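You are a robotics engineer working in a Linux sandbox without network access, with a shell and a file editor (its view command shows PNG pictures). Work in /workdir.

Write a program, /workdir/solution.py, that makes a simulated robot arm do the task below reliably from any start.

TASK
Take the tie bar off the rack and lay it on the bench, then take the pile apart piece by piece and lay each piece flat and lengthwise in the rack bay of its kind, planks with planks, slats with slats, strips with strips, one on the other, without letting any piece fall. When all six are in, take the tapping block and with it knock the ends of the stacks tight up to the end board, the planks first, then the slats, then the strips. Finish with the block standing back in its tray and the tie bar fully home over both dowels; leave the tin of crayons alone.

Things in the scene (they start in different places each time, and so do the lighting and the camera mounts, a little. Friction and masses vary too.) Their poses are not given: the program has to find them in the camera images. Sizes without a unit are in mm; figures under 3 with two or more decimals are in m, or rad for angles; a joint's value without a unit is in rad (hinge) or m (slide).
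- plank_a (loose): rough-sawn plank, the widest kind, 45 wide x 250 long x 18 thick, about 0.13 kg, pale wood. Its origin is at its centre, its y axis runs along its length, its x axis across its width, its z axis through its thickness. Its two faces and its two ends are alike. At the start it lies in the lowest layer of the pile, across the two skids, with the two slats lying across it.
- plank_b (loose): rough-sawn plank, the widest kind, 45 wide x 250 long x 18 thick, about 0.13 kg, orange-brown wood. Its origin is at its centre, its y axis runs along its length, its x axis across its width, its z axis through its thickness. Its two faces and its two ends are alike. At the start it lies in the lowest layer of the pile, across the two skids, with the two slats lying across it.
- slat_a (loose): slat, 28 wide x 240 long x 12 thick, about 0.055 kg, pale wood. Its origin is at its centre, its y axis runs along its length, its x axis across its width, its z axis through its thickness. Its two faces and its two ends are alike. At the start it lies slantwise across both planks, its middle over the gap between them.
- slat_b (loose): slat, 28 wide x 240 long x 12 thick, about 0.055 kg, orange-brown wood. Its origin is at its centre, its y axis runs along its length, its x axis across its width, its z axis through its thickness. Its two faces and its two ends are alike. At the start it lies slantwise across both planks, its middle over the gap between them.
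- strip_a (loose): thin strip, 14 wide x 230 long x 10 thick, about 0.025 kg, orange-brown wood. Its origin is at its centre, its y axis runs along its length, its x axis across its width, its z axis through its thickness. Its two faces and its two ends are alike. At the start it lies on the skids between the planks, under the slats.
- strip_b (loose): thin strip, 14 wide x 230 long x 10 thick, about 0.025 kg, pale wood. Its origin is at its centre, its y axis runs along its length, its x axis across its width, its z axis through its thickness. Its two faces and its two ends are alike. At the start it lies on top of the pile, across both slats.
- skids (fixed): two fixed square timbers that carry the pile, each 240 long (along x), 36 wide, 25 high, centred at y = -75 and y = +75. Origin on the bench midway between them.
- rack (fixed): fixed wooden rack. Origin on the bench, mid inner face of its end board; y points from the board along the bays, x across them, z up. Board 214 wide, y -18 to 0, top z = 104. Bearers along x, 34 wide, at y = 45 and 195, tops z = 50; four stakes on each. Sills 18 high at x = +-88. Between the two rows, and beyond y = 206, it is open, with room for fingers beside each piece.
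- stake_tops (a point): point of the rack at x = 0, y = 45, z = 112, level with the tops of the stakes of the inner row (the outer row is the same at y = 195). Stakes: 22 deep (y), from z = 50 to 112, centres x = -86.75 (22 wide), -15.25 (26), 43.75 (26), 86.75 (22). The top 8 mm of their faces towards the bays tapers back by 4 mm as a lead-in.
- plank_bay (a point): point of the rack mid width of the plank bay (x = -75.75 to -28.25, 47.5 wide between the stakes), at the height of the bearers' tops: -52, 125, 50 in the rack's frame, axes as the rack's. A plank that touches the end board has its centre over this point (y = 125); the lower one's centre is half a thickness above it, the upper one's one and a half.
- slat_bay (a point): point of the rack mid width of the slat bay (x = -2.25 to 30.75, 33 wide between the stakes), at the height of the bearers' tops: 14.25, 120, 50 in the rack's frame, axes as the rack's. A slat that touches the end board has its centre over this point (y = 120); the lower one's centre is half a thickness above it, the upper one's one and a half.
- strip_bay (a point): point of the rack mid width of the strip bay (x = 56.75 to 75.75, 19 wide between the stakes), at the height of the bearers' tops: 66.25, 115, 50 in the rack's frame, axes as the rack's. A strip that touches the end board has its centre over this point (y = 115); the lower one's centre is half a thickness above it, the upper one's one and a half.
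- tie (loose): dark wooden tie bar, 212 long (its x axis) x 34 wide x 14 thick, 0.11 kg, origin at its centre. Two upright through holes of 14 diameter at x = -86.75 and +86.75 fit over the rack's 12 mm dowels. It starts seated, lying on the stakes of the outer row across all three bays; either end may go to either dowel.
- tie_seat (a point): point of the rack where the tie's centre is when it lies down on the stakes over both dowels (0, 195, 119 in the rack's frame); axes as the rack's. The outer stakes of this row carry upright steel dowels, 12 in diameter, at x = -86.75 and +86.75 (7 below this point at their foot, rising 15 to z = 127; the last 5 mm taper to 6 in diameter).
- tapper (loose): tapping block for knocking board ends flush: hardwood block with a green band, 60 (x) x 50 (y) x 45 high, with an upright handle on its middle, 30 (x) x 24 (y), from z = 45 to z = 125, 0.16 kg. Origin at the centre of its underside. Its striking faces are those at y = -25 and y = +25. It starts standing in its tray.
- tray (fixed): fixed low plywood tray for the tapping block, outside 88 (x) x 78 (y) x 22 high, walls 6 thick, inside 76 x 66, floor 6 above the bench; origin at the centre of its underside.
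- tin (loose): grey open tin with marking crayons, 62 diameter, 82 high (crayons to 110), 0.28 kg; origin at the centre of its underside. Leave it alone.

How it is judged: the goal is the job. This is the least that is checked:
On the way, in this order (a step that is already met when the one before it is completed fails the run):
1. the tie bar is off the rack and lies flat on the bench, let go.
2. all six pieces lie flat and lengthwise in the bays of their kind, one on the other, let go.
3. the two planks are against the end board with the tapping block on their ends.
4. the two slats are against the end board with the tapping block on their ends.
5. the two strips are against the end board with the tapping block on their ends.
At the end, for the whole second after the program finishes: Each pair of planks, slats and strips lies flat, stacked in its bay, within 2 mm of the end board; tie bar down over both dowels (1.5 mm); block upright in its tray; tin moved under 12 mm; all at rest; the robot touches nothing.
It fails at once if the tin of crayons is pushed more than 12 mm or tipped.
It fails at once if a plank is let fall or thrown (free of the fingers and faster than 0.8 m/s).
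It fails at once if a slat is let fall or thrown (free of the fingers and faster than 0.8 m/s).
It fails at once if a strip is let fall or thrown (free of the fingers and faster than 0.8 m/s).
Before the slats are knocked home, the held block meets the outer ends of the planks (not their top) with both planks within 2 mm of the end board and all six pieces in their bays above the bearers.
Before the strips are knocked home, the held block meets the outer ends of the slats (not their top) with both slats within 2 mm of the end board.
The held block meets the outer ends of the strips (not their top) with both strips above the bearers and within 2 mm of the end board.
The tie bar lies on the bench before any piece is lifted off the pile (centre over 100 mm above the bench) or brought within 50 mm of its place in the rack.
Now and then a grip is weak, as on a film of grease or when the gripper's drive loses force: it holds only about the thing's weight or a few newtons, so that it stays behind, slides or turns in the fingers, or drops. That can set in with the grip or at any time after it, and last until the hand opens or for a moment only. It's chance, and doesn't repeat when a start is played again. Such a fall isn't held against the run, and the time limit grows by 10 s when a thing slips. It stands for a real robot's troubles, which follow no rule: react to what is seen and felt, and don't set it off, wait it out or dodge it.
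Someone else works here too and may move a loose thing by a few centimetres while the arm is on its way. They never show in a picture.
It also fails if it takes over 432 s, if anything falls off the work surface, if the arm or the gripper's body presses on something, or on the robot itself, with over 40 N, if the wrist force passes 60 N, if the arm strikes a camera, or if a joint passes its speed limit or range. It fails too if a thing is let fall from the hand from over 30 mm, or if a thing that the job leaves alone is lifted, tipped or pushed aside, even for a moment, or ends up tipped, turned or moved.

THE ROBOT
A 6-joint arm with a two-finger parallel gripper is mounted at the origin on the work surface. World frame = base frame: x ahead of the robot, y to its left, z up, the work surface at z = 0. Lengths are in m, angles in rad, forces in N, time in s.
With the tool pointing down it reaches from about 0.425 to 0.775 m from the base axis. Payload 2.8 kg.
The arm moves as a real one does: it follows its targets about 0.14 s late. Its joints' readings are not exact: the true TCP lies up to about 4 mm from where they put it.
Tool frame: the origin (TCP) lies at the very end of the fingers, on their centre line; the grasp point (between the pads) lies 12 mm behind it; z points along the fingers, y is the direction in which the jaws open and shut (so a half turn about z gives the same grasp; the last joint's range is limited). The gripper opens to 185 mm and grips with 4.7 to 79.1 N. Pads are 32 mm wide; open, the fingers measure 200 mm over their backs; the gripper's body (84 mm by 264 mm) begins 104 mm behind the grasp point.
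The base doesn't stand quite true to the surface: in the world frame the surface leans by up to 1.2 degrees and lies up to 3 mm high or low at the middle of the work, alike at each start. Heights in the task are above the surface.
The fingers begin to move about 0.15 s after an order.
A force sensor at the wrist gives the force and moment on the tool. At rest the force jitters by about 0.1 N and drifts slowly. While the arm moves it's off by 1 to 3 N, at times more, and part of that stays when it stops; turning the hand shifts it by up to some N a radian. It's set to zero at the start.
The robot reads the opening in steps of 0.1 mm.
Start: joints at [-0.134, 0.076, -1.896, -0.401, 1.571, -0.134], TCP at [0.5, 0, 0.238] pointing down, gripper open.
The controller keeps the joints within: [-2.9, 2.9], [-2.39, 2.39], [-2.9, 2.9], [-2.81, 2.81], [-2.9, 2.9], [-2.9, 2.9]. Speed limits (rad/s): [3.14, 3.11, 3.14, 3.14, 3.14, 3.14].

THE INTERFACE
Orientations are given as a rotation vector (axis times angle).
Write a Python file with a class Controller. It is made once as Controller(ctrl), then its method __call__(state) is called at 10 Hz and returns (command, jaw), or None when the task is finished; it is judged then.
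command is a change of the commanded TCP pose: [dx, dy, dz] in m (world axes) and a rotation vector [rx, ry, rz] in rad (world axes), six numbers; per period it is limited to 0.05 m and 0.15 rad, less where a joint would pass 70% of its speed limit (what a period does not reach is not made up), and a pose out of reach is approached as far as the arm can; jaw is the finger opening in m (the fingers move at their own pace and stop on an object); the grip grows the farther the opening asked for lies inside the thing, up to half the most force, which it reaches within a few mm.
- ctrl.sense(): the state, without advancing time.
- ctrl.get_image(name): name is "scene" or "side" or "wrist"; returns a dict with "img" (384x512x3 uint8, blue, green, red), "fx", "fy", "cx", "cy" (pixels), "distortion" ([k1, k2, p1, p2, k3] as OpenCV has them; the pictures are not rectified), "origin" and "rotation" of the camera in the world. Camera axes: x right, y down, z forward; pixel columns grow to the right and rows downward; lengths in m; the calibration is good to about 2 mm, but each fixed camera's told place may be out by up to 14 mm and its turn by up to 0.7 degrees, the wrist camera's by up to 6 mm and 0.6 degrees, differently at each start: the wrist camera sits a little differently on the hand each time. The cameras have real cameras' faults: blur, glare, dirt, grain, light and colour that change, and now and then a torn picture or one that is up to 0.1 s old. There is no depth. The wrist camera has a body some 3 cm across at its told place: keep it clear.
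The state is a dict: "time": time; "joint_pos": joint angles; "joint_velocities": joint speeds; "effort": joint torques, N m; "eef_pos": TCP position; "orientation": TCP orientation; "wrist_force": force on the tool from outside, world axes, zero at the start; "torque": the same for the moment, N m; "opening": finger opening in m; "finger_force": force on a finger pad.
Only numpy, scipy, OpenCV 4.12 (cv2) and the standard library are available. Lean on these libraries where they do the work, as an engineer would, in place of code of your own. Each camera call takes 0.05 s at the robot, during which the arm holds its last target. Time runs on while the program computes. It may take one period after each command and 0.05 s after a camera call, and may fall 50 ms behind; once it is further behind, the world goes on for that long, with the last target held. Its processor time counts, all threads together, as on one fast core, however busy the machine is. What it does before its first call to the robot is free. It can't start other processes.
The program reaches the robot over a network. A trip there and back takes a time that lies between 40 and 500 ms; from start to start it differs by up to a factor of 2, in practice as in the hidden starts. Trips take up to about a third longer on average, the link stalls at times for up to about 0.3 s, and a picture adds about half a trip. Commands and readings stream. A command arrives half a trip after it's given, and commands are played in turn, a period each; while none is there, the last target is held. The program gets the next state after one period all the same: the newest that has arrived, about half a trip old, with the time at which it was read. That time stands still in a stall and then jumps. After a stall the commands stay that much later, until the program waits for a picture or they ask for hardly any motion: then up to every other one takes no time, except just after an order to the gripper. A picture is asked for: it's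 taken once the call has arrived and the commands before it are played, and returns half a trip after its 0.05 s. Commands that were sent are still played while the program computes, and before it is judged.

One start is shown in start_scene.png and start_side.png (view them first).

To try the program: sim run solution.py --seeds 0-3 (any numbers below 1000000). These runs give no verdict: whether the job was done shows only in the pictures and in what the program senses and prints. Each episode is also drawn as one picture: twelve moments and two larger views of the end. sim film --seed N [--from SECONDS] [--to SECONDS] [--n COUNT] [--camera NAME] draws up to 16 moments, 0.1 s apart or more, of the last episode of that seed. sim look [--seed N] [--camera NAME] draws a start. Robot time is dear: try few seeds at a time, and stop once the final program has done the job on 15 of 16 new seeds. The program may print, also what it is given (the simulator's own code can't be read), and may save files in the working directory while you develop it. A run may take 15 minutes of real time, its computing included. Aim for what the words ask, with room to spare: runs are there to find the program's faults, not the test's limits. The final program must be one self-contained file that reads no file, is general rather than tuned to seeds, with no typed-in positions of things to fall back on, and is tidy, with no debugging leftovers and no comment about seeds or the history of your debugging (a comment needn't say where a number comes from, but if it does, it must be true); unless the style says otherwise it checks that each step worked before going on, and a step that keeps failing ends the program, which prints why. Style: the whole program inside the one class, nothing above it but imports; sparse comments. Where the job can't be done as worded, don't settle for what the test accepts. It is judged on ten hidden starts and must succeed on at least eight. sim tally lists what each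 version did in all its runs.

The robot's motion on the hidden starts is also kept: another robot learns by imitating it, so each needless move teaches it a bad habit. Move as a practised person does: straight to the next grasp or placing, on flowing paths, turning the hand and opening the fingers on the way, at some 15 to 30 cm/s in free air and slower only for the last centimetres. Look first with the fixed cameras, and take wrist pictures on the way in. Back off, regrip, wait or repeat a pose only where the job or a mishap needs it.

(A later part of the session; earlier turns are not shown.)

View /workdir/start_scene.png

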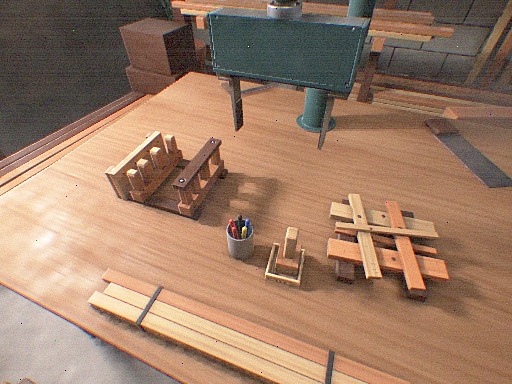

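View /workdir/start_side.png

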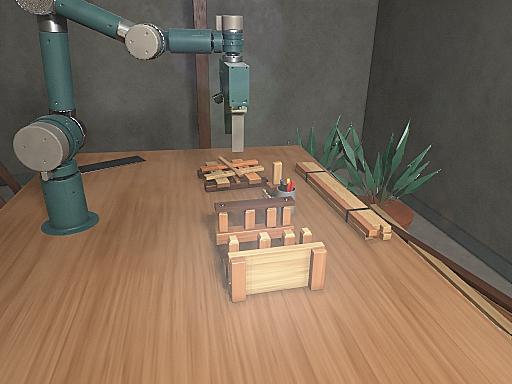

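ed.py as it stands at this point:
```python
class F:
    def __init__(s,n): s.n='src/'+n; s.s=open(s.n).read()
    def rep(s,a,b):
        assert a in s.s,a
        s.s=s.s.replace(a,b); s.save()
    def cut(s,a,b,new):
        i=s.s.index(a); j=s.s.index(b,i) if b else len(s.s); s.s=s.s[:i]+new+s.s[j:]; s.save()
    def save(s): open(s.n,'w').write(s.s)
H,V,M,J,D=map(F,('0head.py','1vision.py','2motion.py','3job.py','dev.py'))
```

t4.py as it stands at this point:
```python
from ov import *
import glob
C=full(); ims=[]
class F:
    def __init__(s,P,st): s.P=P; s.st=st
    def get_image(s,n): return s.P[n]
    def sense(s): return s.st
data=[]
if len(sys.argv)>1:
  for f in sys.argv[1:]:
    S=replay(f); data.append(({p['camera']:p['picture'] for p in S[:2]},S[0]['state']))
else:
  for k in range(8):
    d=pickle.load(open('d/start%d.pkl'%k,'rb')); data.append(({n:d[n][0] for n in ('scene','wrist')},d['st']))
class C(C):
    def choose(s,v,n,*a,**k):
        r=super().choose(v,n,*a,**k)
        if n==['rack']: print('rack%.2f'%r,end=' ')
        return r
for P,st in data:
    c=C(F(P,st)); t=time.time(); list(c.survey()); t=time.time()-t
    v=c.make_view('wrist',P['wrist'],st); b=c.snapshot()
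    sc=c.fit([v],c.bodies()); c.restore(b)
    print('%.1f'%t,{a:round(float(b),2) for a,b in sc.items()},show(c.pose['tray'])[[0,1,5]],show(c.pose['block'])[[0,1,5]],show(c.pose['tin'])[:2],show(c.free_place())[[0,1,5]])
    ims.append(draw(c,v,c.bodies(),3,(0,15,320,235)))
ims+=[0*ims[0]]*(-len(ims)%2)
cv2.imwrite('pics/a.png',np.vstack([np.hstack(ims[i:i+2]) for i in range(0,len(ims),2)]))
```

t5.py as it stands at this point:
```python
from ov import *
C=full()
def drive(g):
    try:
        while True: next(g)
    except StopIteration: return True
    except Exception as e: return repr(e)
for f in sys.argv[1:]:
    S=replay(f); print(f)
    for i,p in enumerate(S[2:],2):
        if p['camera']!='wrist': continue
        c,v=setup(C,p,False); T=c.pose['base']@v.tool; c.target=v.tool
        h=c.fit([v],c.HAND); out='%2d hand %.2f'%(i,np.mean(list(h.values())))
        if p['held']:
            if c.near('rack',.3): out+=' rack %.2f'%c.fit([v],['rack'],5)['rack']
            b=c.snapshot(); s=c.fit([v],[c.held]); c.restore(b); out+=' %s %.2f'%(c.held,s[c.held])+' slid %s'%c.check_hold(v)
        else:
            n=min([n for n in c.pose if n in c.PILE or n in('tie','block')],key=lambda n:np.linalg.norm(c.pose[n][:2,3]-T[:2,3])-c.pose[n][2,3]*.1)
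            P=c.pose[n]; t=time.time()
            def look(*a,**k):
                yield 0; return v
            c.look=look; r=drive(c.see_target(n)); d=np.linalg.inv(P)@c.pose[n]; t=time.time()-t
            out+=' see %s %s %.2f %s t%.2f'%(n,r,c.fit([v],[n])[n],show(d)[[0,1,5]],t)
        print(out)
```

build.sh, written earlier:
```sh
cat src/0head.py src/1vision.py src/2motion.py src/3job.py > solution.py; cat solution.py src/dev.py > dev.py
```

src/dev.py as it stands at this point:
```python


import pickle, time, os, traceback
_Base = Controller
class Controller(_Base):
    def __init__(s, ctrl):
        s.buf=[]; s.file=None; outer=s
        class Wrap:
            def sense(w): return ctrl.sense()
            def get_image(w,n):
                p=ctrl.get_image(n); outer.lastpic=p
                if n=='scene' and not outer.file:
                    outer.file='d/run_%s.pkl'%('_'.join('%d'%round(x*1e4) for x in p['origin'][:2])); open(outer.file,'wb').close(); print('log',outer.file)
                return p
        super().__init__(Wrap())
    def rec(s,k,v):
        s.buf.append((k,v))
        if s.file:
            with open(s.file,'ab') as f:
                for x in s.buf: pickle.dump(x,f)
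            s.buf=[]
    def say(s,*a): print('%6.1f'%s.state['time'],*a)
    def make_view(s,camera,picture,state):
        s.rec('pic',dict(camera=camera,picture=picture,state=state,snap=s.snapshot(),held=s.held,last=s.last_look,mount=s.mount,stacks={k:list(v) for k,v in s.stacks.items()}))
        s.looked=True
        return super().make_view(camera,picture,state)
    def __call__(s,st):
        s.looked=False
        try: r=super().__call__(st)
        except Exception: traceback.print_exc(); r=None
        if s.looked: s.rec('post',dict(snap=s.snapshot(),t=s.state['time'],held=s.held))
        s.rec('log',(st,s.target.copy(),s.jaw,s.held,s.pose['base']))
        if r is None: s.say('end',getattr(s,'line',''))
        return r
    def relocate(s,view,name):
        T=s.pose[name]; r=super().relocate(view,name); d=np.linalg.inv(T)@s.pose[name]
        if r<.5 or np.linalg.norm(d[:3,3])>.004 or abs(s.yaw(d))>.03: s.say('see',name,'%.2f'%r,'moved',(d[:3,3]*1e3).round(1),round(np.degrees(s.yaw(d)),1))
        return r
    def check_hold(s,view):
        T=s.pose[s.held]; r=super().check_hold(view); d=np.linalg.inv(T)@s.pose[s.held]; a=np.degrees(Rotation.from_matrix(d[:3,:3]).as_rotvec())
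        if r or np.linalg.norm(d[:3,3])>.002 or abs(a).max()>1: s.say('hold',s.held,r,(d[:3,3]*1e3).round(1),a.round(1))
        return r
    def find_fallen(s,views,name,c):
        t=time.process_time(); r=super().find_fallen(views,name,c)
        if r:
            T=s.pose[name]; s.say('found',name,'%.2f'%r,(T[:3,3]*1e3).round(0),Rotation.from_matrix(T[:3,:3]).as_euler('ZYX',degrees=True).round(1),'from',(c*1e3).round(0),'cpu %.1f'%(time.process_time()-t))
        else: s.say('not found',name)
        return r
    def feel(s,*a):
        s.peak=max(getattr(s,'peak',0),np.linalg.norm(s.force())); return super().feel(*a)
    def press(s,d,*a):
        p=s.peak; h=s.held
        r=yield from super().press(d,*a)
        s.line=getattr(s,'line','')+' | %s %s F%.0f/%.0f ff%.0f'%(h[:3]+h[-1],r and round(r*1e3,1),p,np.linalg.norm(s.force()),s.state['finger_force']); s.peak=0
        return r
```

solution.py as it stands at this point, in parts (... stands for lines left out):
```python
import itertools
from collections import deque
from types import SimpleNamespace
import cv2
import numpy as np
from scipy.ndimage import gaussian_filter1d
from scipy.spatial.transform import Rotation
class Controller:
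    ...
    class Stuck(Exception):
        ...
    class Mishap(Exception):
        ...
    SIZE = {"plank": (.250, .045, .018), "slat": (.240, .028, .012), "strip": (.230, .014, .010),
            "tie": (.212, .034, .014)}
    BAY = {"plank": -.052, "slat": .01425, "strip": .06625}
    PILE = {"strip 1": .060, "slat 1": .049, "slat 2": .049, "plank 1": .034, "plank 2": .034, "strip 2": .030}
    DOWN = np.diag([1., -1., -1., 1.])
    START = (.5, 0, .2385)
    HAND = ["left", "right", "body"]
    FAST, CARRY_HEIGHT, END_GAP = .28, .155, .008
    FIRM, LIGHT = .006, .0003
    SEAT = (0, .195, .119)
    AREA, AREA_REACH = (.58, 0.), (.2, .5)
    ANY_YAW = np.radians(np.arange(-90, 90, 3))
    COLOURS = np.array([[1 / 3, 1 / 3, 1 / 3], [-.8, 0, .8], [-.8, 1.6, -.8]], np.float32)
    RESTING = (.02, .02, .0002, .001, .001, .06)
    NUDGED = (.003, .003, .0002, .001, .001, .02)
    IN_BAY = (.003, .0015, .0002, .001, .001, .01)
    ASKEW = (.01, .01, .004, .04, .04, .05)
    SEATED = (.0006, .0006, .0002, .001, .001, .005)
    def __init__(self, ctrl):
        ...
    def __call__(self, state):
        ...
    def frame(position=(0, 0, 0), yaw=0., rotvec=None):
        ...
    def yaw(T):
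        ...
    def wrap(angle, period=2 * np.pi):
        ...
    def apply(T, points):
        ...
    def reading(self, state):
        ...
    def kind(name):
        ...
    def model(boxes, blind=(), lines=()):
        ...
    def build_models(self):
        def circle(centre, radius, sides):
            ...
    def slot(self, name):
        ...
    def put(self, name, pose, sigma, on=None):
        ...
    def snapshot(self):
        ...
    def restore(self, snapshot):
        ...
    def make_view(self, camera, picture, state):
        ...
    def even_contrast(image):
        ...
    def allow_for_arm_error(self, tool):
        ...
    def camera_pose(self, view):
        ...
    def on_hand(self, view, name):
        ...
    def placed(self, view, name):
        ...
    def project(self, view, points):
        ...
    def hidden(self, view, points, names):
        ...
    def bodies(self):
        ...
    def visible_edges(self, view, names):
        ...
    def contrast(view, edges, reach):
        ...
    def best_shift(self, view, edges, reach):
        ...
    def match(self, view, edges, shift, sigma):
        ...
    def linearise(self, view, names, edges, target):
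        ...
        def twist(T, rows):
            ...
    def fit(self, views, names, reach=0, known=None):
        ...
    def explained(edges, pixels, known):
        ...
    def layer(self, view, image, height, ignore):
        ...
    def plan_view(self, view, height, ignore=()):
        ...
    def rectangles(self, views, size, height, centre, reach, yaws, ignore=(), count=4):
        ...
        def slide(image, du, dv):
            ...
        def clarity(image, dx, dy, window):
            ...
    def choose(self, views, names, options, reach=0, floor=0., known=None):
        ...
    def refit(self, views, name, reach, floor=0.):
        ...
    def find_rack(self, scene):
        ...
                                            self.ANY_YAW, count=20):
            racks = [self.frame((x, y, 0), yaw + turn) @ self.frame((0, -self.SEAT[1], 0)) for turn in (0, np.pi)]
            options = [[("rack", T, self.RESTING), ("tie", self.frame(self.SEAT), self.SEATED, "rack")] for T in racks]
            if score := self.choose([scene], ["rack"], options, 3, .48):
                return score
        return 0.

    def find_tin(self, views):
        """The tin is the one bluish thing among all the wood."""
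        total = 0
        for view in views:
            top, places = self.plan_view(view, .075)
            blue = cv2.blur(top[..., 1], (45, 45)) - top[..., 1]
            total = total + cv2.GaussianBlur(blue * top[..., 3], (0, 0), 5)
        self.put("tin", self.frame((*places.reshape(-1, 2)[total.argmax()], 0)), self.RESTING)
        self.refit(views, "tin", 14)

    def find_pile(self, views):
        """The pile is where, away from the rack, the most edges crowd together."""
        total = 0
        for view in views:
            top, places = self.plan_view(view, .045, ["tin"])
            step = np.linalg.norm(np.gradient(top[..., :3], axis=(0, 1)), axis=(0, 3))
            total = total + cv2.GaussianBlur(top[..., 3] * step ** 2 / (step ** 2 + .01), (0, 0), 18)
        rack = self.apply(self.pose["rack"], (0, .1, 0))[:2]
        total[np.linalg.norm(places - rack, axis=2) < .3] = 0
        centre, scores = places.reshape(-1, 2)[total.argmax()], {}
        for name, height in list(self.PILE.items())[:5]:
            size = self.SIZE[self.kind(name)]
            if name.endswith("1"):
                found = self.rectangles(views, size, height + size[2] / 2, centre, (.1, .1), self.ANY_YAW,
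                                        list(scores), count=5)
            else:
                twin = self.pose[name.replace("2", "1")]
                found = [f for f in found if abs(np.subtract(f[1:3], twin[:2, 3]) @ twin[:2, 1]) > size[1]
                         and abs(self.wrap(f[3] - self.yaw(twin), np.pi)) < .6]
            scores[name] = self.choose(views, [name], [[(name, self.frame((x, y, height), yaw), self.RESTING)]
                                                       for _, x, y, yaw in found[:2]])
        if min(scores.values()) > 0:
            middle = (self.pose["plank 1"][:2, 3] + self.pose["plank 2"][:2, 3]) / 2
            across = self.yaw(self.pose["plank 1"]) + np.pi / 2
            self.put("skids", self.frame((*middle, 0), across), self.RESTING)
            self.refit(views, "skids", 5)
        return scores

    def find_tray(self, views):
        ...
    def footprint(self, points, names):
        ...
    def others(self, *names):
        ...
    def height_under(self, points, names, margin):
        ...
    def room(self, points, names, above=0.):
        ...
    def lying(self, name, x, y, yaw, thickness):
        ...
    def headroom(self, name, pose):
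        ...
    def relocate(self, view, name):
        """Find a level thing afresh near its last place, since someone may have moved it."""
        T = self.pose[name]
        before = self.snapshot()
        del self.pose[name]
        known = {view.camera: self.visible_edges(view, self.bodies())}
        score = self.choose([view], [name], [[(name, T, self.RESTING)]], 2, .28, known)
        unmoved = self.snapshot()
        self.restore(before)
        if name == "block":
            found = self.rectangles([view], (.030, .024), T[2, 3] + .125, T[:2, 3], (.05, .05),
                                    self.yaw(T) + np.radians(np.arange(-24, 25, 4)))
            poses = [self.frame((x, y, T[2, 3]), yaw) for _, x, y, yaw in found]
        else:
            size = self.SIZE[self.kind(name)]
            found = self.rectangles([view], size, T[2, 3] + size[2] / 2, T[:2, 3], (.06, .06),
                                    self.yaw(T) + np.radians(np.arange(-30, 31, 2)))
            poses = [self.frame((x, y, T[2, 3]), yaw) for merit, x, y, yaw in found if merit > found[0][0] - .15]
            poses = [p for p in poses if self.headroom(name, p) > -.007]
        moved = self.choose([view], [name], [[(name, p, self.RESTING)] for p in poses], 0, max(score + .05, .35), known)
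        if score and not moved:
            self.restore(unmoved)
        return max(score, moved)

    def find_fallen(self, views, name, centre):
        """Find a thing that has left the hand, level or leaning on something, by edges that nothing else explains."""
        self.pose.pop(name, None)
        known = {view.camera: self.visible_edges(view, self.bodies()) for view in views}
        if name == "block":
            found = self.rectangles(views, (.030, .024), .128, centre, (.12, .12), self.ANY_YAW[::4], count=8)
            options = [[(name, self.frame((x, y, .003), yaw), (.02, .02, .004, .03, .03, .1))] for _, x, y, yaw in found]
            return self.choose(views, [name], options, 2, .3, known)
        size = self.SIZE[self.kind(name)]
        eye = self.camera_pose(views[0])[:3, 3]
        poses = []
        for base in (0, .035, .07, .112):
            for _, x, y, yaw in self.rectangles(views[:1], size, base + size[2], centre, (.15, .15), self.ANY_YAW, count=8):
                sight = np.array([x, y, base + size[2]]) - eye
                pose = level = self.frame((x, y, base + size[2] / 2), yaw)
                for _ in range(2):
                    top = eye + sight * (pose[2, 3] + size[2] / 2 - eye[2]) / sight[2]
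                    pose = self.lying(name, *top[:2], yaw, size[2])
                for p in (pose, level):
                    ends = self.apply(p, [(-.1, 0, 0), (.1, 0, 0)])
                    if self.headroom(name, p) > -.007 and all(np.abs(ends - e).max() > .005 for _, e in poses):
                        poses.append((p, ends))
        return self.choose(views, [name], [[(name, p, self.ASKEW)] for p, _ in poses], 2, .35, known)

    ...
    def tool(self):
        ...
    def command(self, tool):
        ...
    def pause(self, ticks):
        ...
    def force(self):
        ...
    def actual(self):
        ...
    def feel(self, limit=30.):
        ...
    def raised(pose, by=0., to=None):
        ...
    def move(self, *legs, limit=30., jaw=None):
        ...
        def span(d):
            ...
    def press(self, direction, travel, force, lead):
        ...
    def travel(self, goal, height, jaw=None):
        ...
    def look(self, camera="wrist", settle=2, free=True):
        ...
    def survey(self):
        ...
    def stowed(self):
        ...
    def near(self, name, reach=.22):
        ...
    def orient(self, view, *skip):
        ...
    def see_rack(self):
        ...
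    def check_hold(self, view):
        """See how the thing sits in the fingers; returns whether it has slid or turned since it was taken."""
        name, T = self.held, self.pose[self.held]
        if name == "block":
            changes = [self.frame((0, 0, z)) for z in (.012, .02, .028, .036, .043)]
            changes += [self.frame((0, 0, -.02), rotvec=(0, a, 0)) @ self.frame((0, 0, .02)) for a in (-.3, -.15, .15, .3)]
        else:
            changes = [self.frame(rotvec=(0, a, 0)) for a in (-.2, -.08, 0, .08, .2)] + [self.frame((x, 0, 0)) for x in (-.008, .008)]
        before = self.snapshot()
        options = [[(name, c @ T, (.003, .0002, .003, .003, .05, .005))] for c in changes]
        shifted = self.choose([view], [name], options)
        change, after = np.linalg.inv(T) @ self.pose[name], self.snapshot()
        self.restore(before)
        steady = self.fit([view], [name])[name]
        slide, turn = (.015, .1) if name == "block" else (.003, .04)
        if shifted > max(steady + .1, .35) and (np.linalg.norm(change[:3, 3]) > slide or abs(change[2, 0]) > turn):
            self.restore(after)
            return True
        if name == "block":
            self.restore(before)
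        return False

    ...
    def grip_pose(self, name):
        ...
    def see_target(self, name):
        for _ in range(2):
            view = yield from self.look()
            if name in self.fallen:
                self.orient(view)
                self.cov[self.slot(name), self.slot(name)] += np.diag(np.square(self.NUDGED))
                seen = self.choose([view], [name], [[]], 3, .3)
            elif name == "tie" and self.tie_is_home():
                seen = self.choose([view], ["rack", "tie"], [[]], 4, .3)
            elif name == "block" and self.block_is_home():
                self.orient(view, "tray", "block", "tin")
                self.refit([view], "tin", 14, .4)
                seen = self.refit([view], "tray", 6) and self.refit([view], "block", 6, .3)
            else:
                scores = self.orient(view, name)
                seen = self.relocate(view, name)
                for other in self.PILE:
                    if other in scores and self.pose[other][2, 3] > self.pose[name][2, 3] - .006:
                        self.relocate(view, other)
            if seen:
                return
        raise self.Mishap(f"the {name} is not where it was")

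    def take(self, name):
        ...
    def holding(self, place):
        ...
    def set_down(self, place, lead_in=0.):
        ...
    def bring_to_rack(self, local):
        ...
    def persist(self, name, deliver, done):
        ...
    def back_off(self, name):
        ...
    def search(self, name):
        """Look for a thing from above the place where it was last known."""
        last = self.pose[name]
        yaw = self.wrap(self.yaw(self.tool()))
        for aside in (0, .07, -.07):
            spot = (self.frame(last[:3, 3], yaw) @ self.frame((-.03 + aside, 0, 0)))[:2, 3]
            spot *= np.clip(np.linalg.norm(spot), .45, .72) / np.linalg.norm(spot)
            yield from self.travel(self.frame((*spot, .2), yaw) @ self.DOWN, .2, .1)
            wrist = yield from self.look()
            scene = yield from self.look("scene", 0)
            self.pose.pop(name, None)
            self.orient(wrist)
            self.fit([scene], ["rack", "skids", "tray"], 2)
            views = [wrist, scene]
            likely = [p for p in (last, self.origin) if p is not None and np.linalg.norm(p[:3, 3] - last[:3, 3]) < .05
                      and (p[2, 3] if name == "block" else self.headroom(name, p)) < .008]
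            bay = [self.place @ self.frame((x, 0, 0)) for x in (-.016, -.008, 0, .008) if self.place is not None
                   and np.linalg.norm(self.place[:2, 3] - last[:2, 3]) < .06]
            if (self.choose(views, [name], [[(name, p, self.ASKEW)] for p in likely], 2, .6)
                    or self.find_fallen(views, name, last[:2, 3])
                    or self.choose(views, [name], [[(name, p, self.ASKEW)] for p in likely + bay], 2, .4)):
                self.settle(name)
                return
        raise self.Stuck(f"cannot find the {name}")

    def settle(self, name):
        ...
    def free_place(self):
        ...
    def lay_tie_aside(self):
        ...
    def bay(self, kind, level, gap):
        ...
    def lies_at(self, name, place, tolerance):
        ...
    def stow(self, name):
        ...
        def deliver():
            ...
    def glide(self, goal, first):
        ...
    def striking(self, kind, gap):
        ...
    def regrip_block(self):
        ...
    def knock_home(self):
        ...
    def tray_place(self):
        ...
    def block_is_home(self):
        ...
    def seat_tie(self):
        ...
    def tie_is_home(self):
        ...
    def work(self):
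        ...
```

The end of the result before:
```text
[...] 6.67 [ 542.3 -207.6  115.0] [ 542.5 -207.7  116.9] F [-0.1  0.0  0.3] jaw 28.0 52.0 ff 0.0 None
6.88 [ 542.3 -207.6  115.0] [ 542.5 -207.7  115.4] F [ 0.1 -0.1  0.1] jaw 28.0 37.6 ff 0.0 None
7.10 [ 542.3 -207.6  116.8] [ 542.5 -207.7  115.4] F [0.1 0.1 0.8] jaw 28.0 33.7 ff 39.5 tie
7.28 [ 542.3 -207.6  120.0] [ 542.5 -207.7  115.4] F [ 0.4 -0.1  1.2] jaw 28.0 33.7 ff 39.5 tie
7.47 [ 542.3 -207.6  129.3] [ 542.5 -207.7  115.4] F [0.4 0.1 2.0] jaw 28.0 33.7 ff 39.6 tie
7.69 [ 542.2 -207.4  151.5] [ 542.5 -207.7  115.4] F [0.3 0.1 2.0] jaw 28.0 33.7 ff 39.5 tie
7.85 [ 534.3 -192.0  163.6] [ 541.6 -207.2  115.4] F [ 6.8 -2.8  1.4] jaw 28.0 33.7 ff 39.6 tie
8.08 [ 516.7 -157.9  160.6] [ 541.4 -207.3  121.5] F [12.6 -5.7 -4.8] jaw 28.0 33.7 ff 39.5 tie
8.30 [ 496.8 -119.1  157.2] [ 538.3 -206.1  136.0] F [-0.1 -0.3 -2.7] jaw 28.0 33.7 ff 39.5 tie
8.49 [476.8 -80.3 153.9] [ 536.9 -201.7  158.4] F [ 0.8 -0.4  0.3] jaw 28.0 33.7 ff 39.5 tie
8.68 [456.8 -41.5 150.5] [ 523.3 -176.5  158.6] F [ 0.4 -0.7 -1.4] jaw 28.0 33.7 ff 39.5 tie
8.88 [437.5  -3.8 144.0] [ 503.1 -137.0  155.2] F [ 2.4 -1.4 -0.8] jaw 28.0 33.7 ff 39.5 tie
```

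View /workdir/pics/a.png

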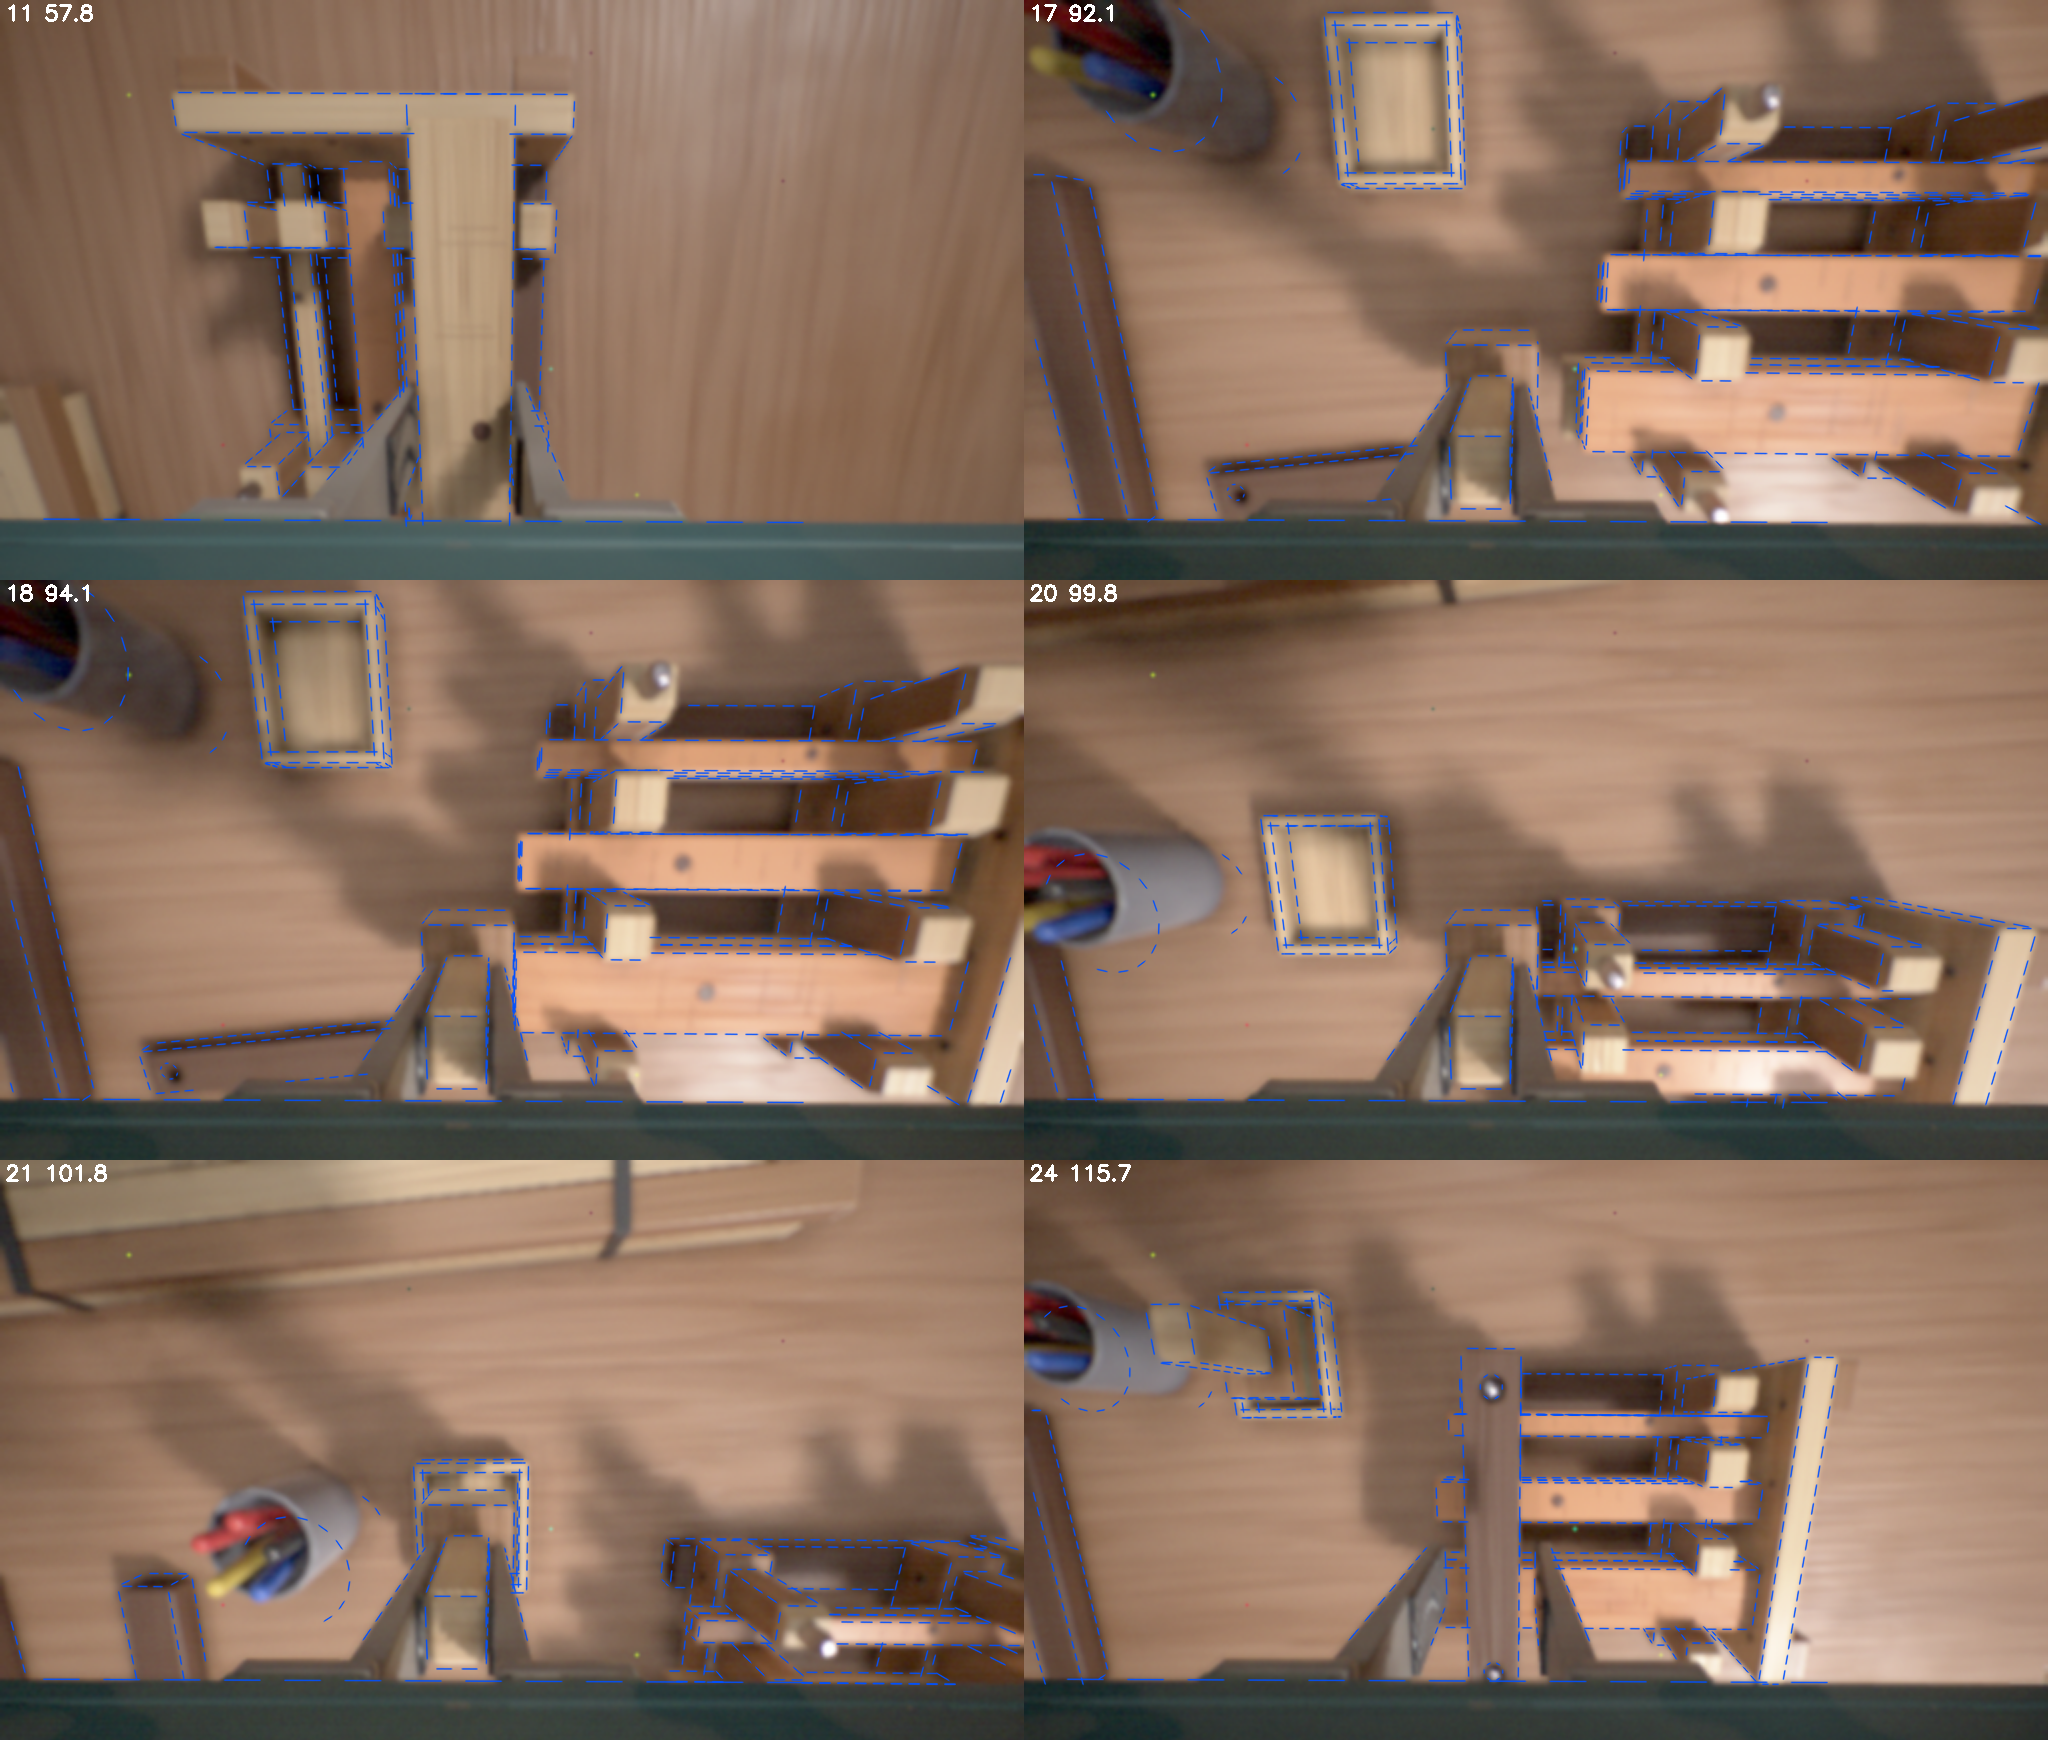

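```bash
cd /workdir; python3 - <<'E'
from ed import *
V.cut("    def find_tin","    def find_pile",'''    def find_tin(self, views):
        """The tin is the one bluish thing among all the wood; its axis is within that outline at every height."""
        bluish = outline = 0
        disc = cv2.getStructuringElement(cv2.MORPH_ELLIPSE, (15, 15)).astype(np.float32)
        for view, height in itertools.product(views, (0, .04, .08)):
            top, places = self.plan_view(view, height)
            blue = (cv2.blur(top[..., 1], (45, 45)) - top[..., 1]) * top[..., 3]
            bluish = bluish + cv2.GaussianBlur(blue, (0, 0), 5)
            outline = outline + cv2.filter2D(np.clip(np.abs(blue), .08, .2), -1, disc)
        outline[np.linalg.norm(places - places.reshape(-1, 2)[bluish.argmax()], axis=2) > .03] = 0
        self.put("tin", self.frame((*places.reshape(-1, 2)[outline.argmax()], 0)), self.RESTING)
        self.fit(views, ["tin"], 3)

''')
V.rep('''    def relocate(''','''    def other_edges(self, views, name):
        """The edges that the pictures would show without a thing, which is forgotten."""
        self.pose.pop(name, None)
        return {view.camera: self.visible_edges(view, self.bodies()) for view in views}

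    def relocate(''')
V.rep('''        del self.pose[name]
        known = {view.camera: self.visible_edges(view, self.bodies())}
''','''        known = self.other_edges([view], name)
''')
V.rep('''        self.pose.pop(name, None)
        known = {view.camera: self.visible_edges(view, self.bodies()) for view in views}
        if name''','''        known = self.other_edges(views, name)
        if name''')
J.rep(" + [self.frame((x, 0, 0)) for x in (-.008, .008)]","")
J.rep('''        options = [[(name, c @ T, (.003, .0002, .003, .003, .05, .005))] for c in changes]
        shifted = self.choose([view], [name], options)
        change, after = np.linalg.inv(T) @ self.pose[name], self.snapshot()
        self.restore(before)
        steady = self.fit([view], [name])[name]
''','''        known = self.other_edges([view], name)
        options = [[(name, c @ T, (.002, .0002, .003, .003, .05, .005))] for c in changes]
        shifted = self.choose([view], [name], options, known=known)
        change, after = np.linalg.inv(T) @ self.pose.get(name, T), self.snapshot()
        self.restore(before)
        steady = self.fit([view], [name], known=known)[name]
''')
J.rep('''                self.orient(view, "tray", "block", "tin")
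                self.refit([view], "tin", 14, .4)
''','''                self.orient(view, "tray", "block")
''')
E
sh build.sh; python3 t4.py | sed "s/.*'tin': \(....\).*} /\1 /"; python3 t5.py d/run_10102_1641.pkl d/run_9983_1727.pkl d/run_10064_1603.pkl d/run_9818_1609.pkl| grep -E "slid True|False.*False|Mishap"
cat >> src/dev.py <<'E'

_Dev = Controller
DROPS = {}
class Controller(_Dev):
    """Test rig: opens the fingers for a moment when the held thing passes a given y."""
    def __call__(s, st):
        r=super().__call__(st)
        if r is None: return r
        if not hasattr(s,'drops'): s.drops=dict(DROPS); s.left=0
        for k,(name,lo,hi) in list(s.drops.items()):
            if s.held==name and lo<s.target[1,3]<hi and s.target[2,3]>(.1 if name=='block' else .135) and (k!='tie2' or s.knocked):
                del s.drops[k]; s.left=4; s.say('INJECT',name,s.target[:3,3].round(3))
        if s.left:
            s.left-=1; return r[0], s.width+.006
        return r
E
cat > inj.sh <<'E'
sh build.sh; sed "s/^DROPS = {}/DROPS = $1/" dev.py > inj.py; sim run inj.py --seeds $2
E
sh inj.sh "{1:('strip 1',.0,.06),2:('slat 1',-.1,-.04),3:('slat 2',.1,.16),4:('plank 1',-.2,-.14),5:('plank 2',-.4,-.26),6:('strip 2',-.25,-.2),7:('block',-.05,.0),'tie2':('tie',-.17,-.12)}" 8
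```

```text
0.71 [667.11  84.61   2.73] [664.43  85.64   2.92] [678.18 -21.28] [424.45  21.57 -87.09]
0.57 [677.31  83.97   4.98] [677.96  86.1    6.76] [671.27 -30.14] [407.16 121.83 -73.34]
0.73 [673.48  88.08  11.45] [674.13  86.12   9.55] [673.19 -23.61] [424.6   18.44 -87.51]
0.55 [674.25  84.97  10.97] [677.73  82.99  10.21] [675.87 -25.72] [414.21  95.14 -77.06]
0.65 [675.54  82.29   4.98] [673.02  82.33   5.4 ] [674.32 -30.35] [424.62  18.02 -87.57]
0.53 [667.61 -36.42  -1.05] [667.79 -39.03  -0.87] [678.68  82.29] [424.1   27.71 -86.26]
0.49 [677.82  76.38  -3.75] [675.05  74.93  -6.55] [665.66 -22.96] [424.91  -8.76 -91.18]
0.64 [677.98  83.94  -7.26] [675.01  83.91  -5.83] [660.17 -24.29] [424.45  21.61 -87.09]
11 hand 0.67 rack 0.49 plank 1 0.66 slid True
seed 8: stopped at 132.45 s: the force at the wrist passed 60 N (132.45 s, 15.58 s of it while the program computed)
  peaks (forces smoothed over 0.04 s; joint_speed as a share of its limit): {'wrist_N': 60.42, 'joint_speed': 0.54}
  printed:
    log d/run_9982_1816.pkl
      17.2 INJECT strip 1 [0.545 0.044 0.158]
    18.3 s: the strip 1 slipped out of the fingers
      21.2 found strip 1 0.84 [547.  20.   5.] [-89.    0.4  -0.1] from [552. -49.] cpu 2.0
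      24.1 see slat 1 0.00 moved [0. 0. 0.] 0.0
      38.6 INJECT slat 1 [ 0.524 -0.065  0.16 ]
    39.6 s: the slat 1 slipped out of the fingers
      42.3 found slat 1 0.72 [568. -59.   6.] [-45.   -0.3   0.1] from [ 524. -143.] cpu 2.4
      60.4 INJECT slat 2 [0.524 0.159 0.156]
    61.4 s: the slat 2 slipped out of the fingers
      64.3 found slat 2 0.65 [564. 104.  37.] [-47.9   6.7   0.1] from [523.  80.] cpu 2.1
    70.3 s: no firm grip on the slat 2
      72.9 found slat 2 0.74 [564. 108.  30.] [-46.8  10.   -0.5] from [562. 107.] cpu 2.2
      80.8 hold slat 2 True [-0.6  0.   0.4] [0.  3.7 0.2]
      86.9 see strip 2 0.67 moved [ 0.1 -0.8  0. ] -4.6
      90.7 INJECT plank 1 [ 0.487 -0.154  0.161]
    91.7 s: the plank 1 slipped out of the fingers
      94.2 found plank 1 0.35 [477. -82.  69.] [-86.4 -26.1   0. ] from [ 473. -214.] cpu 1.9
    98.5 s: the hand met 45 N where the way should be free
     102.2 found plank 1 0.49 [ 451. -152.   48.] [-85.3 -16.8   0.6] from [475. -78.] cpu 3.4
     121.3 INJECT plank 2 [ 0.463 -0.264  0.163]
    122.4 s: the plank 2 slipped out of the fingers
     124.6 found plank 2 0.42 [ 460. -277.   95.] [-86.9  -8.1  -0.5] from [ 462. -258.] cpu 1.9
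     130.6 hold plank 2 True [-0.3 -0.1 -3.7] [0.  5.5 0. ]
    132.3 s: the hand met 60 N where the way should be free
seed 8 drawn, picture: /workdir/pics/film_30_8.png
1 run
```

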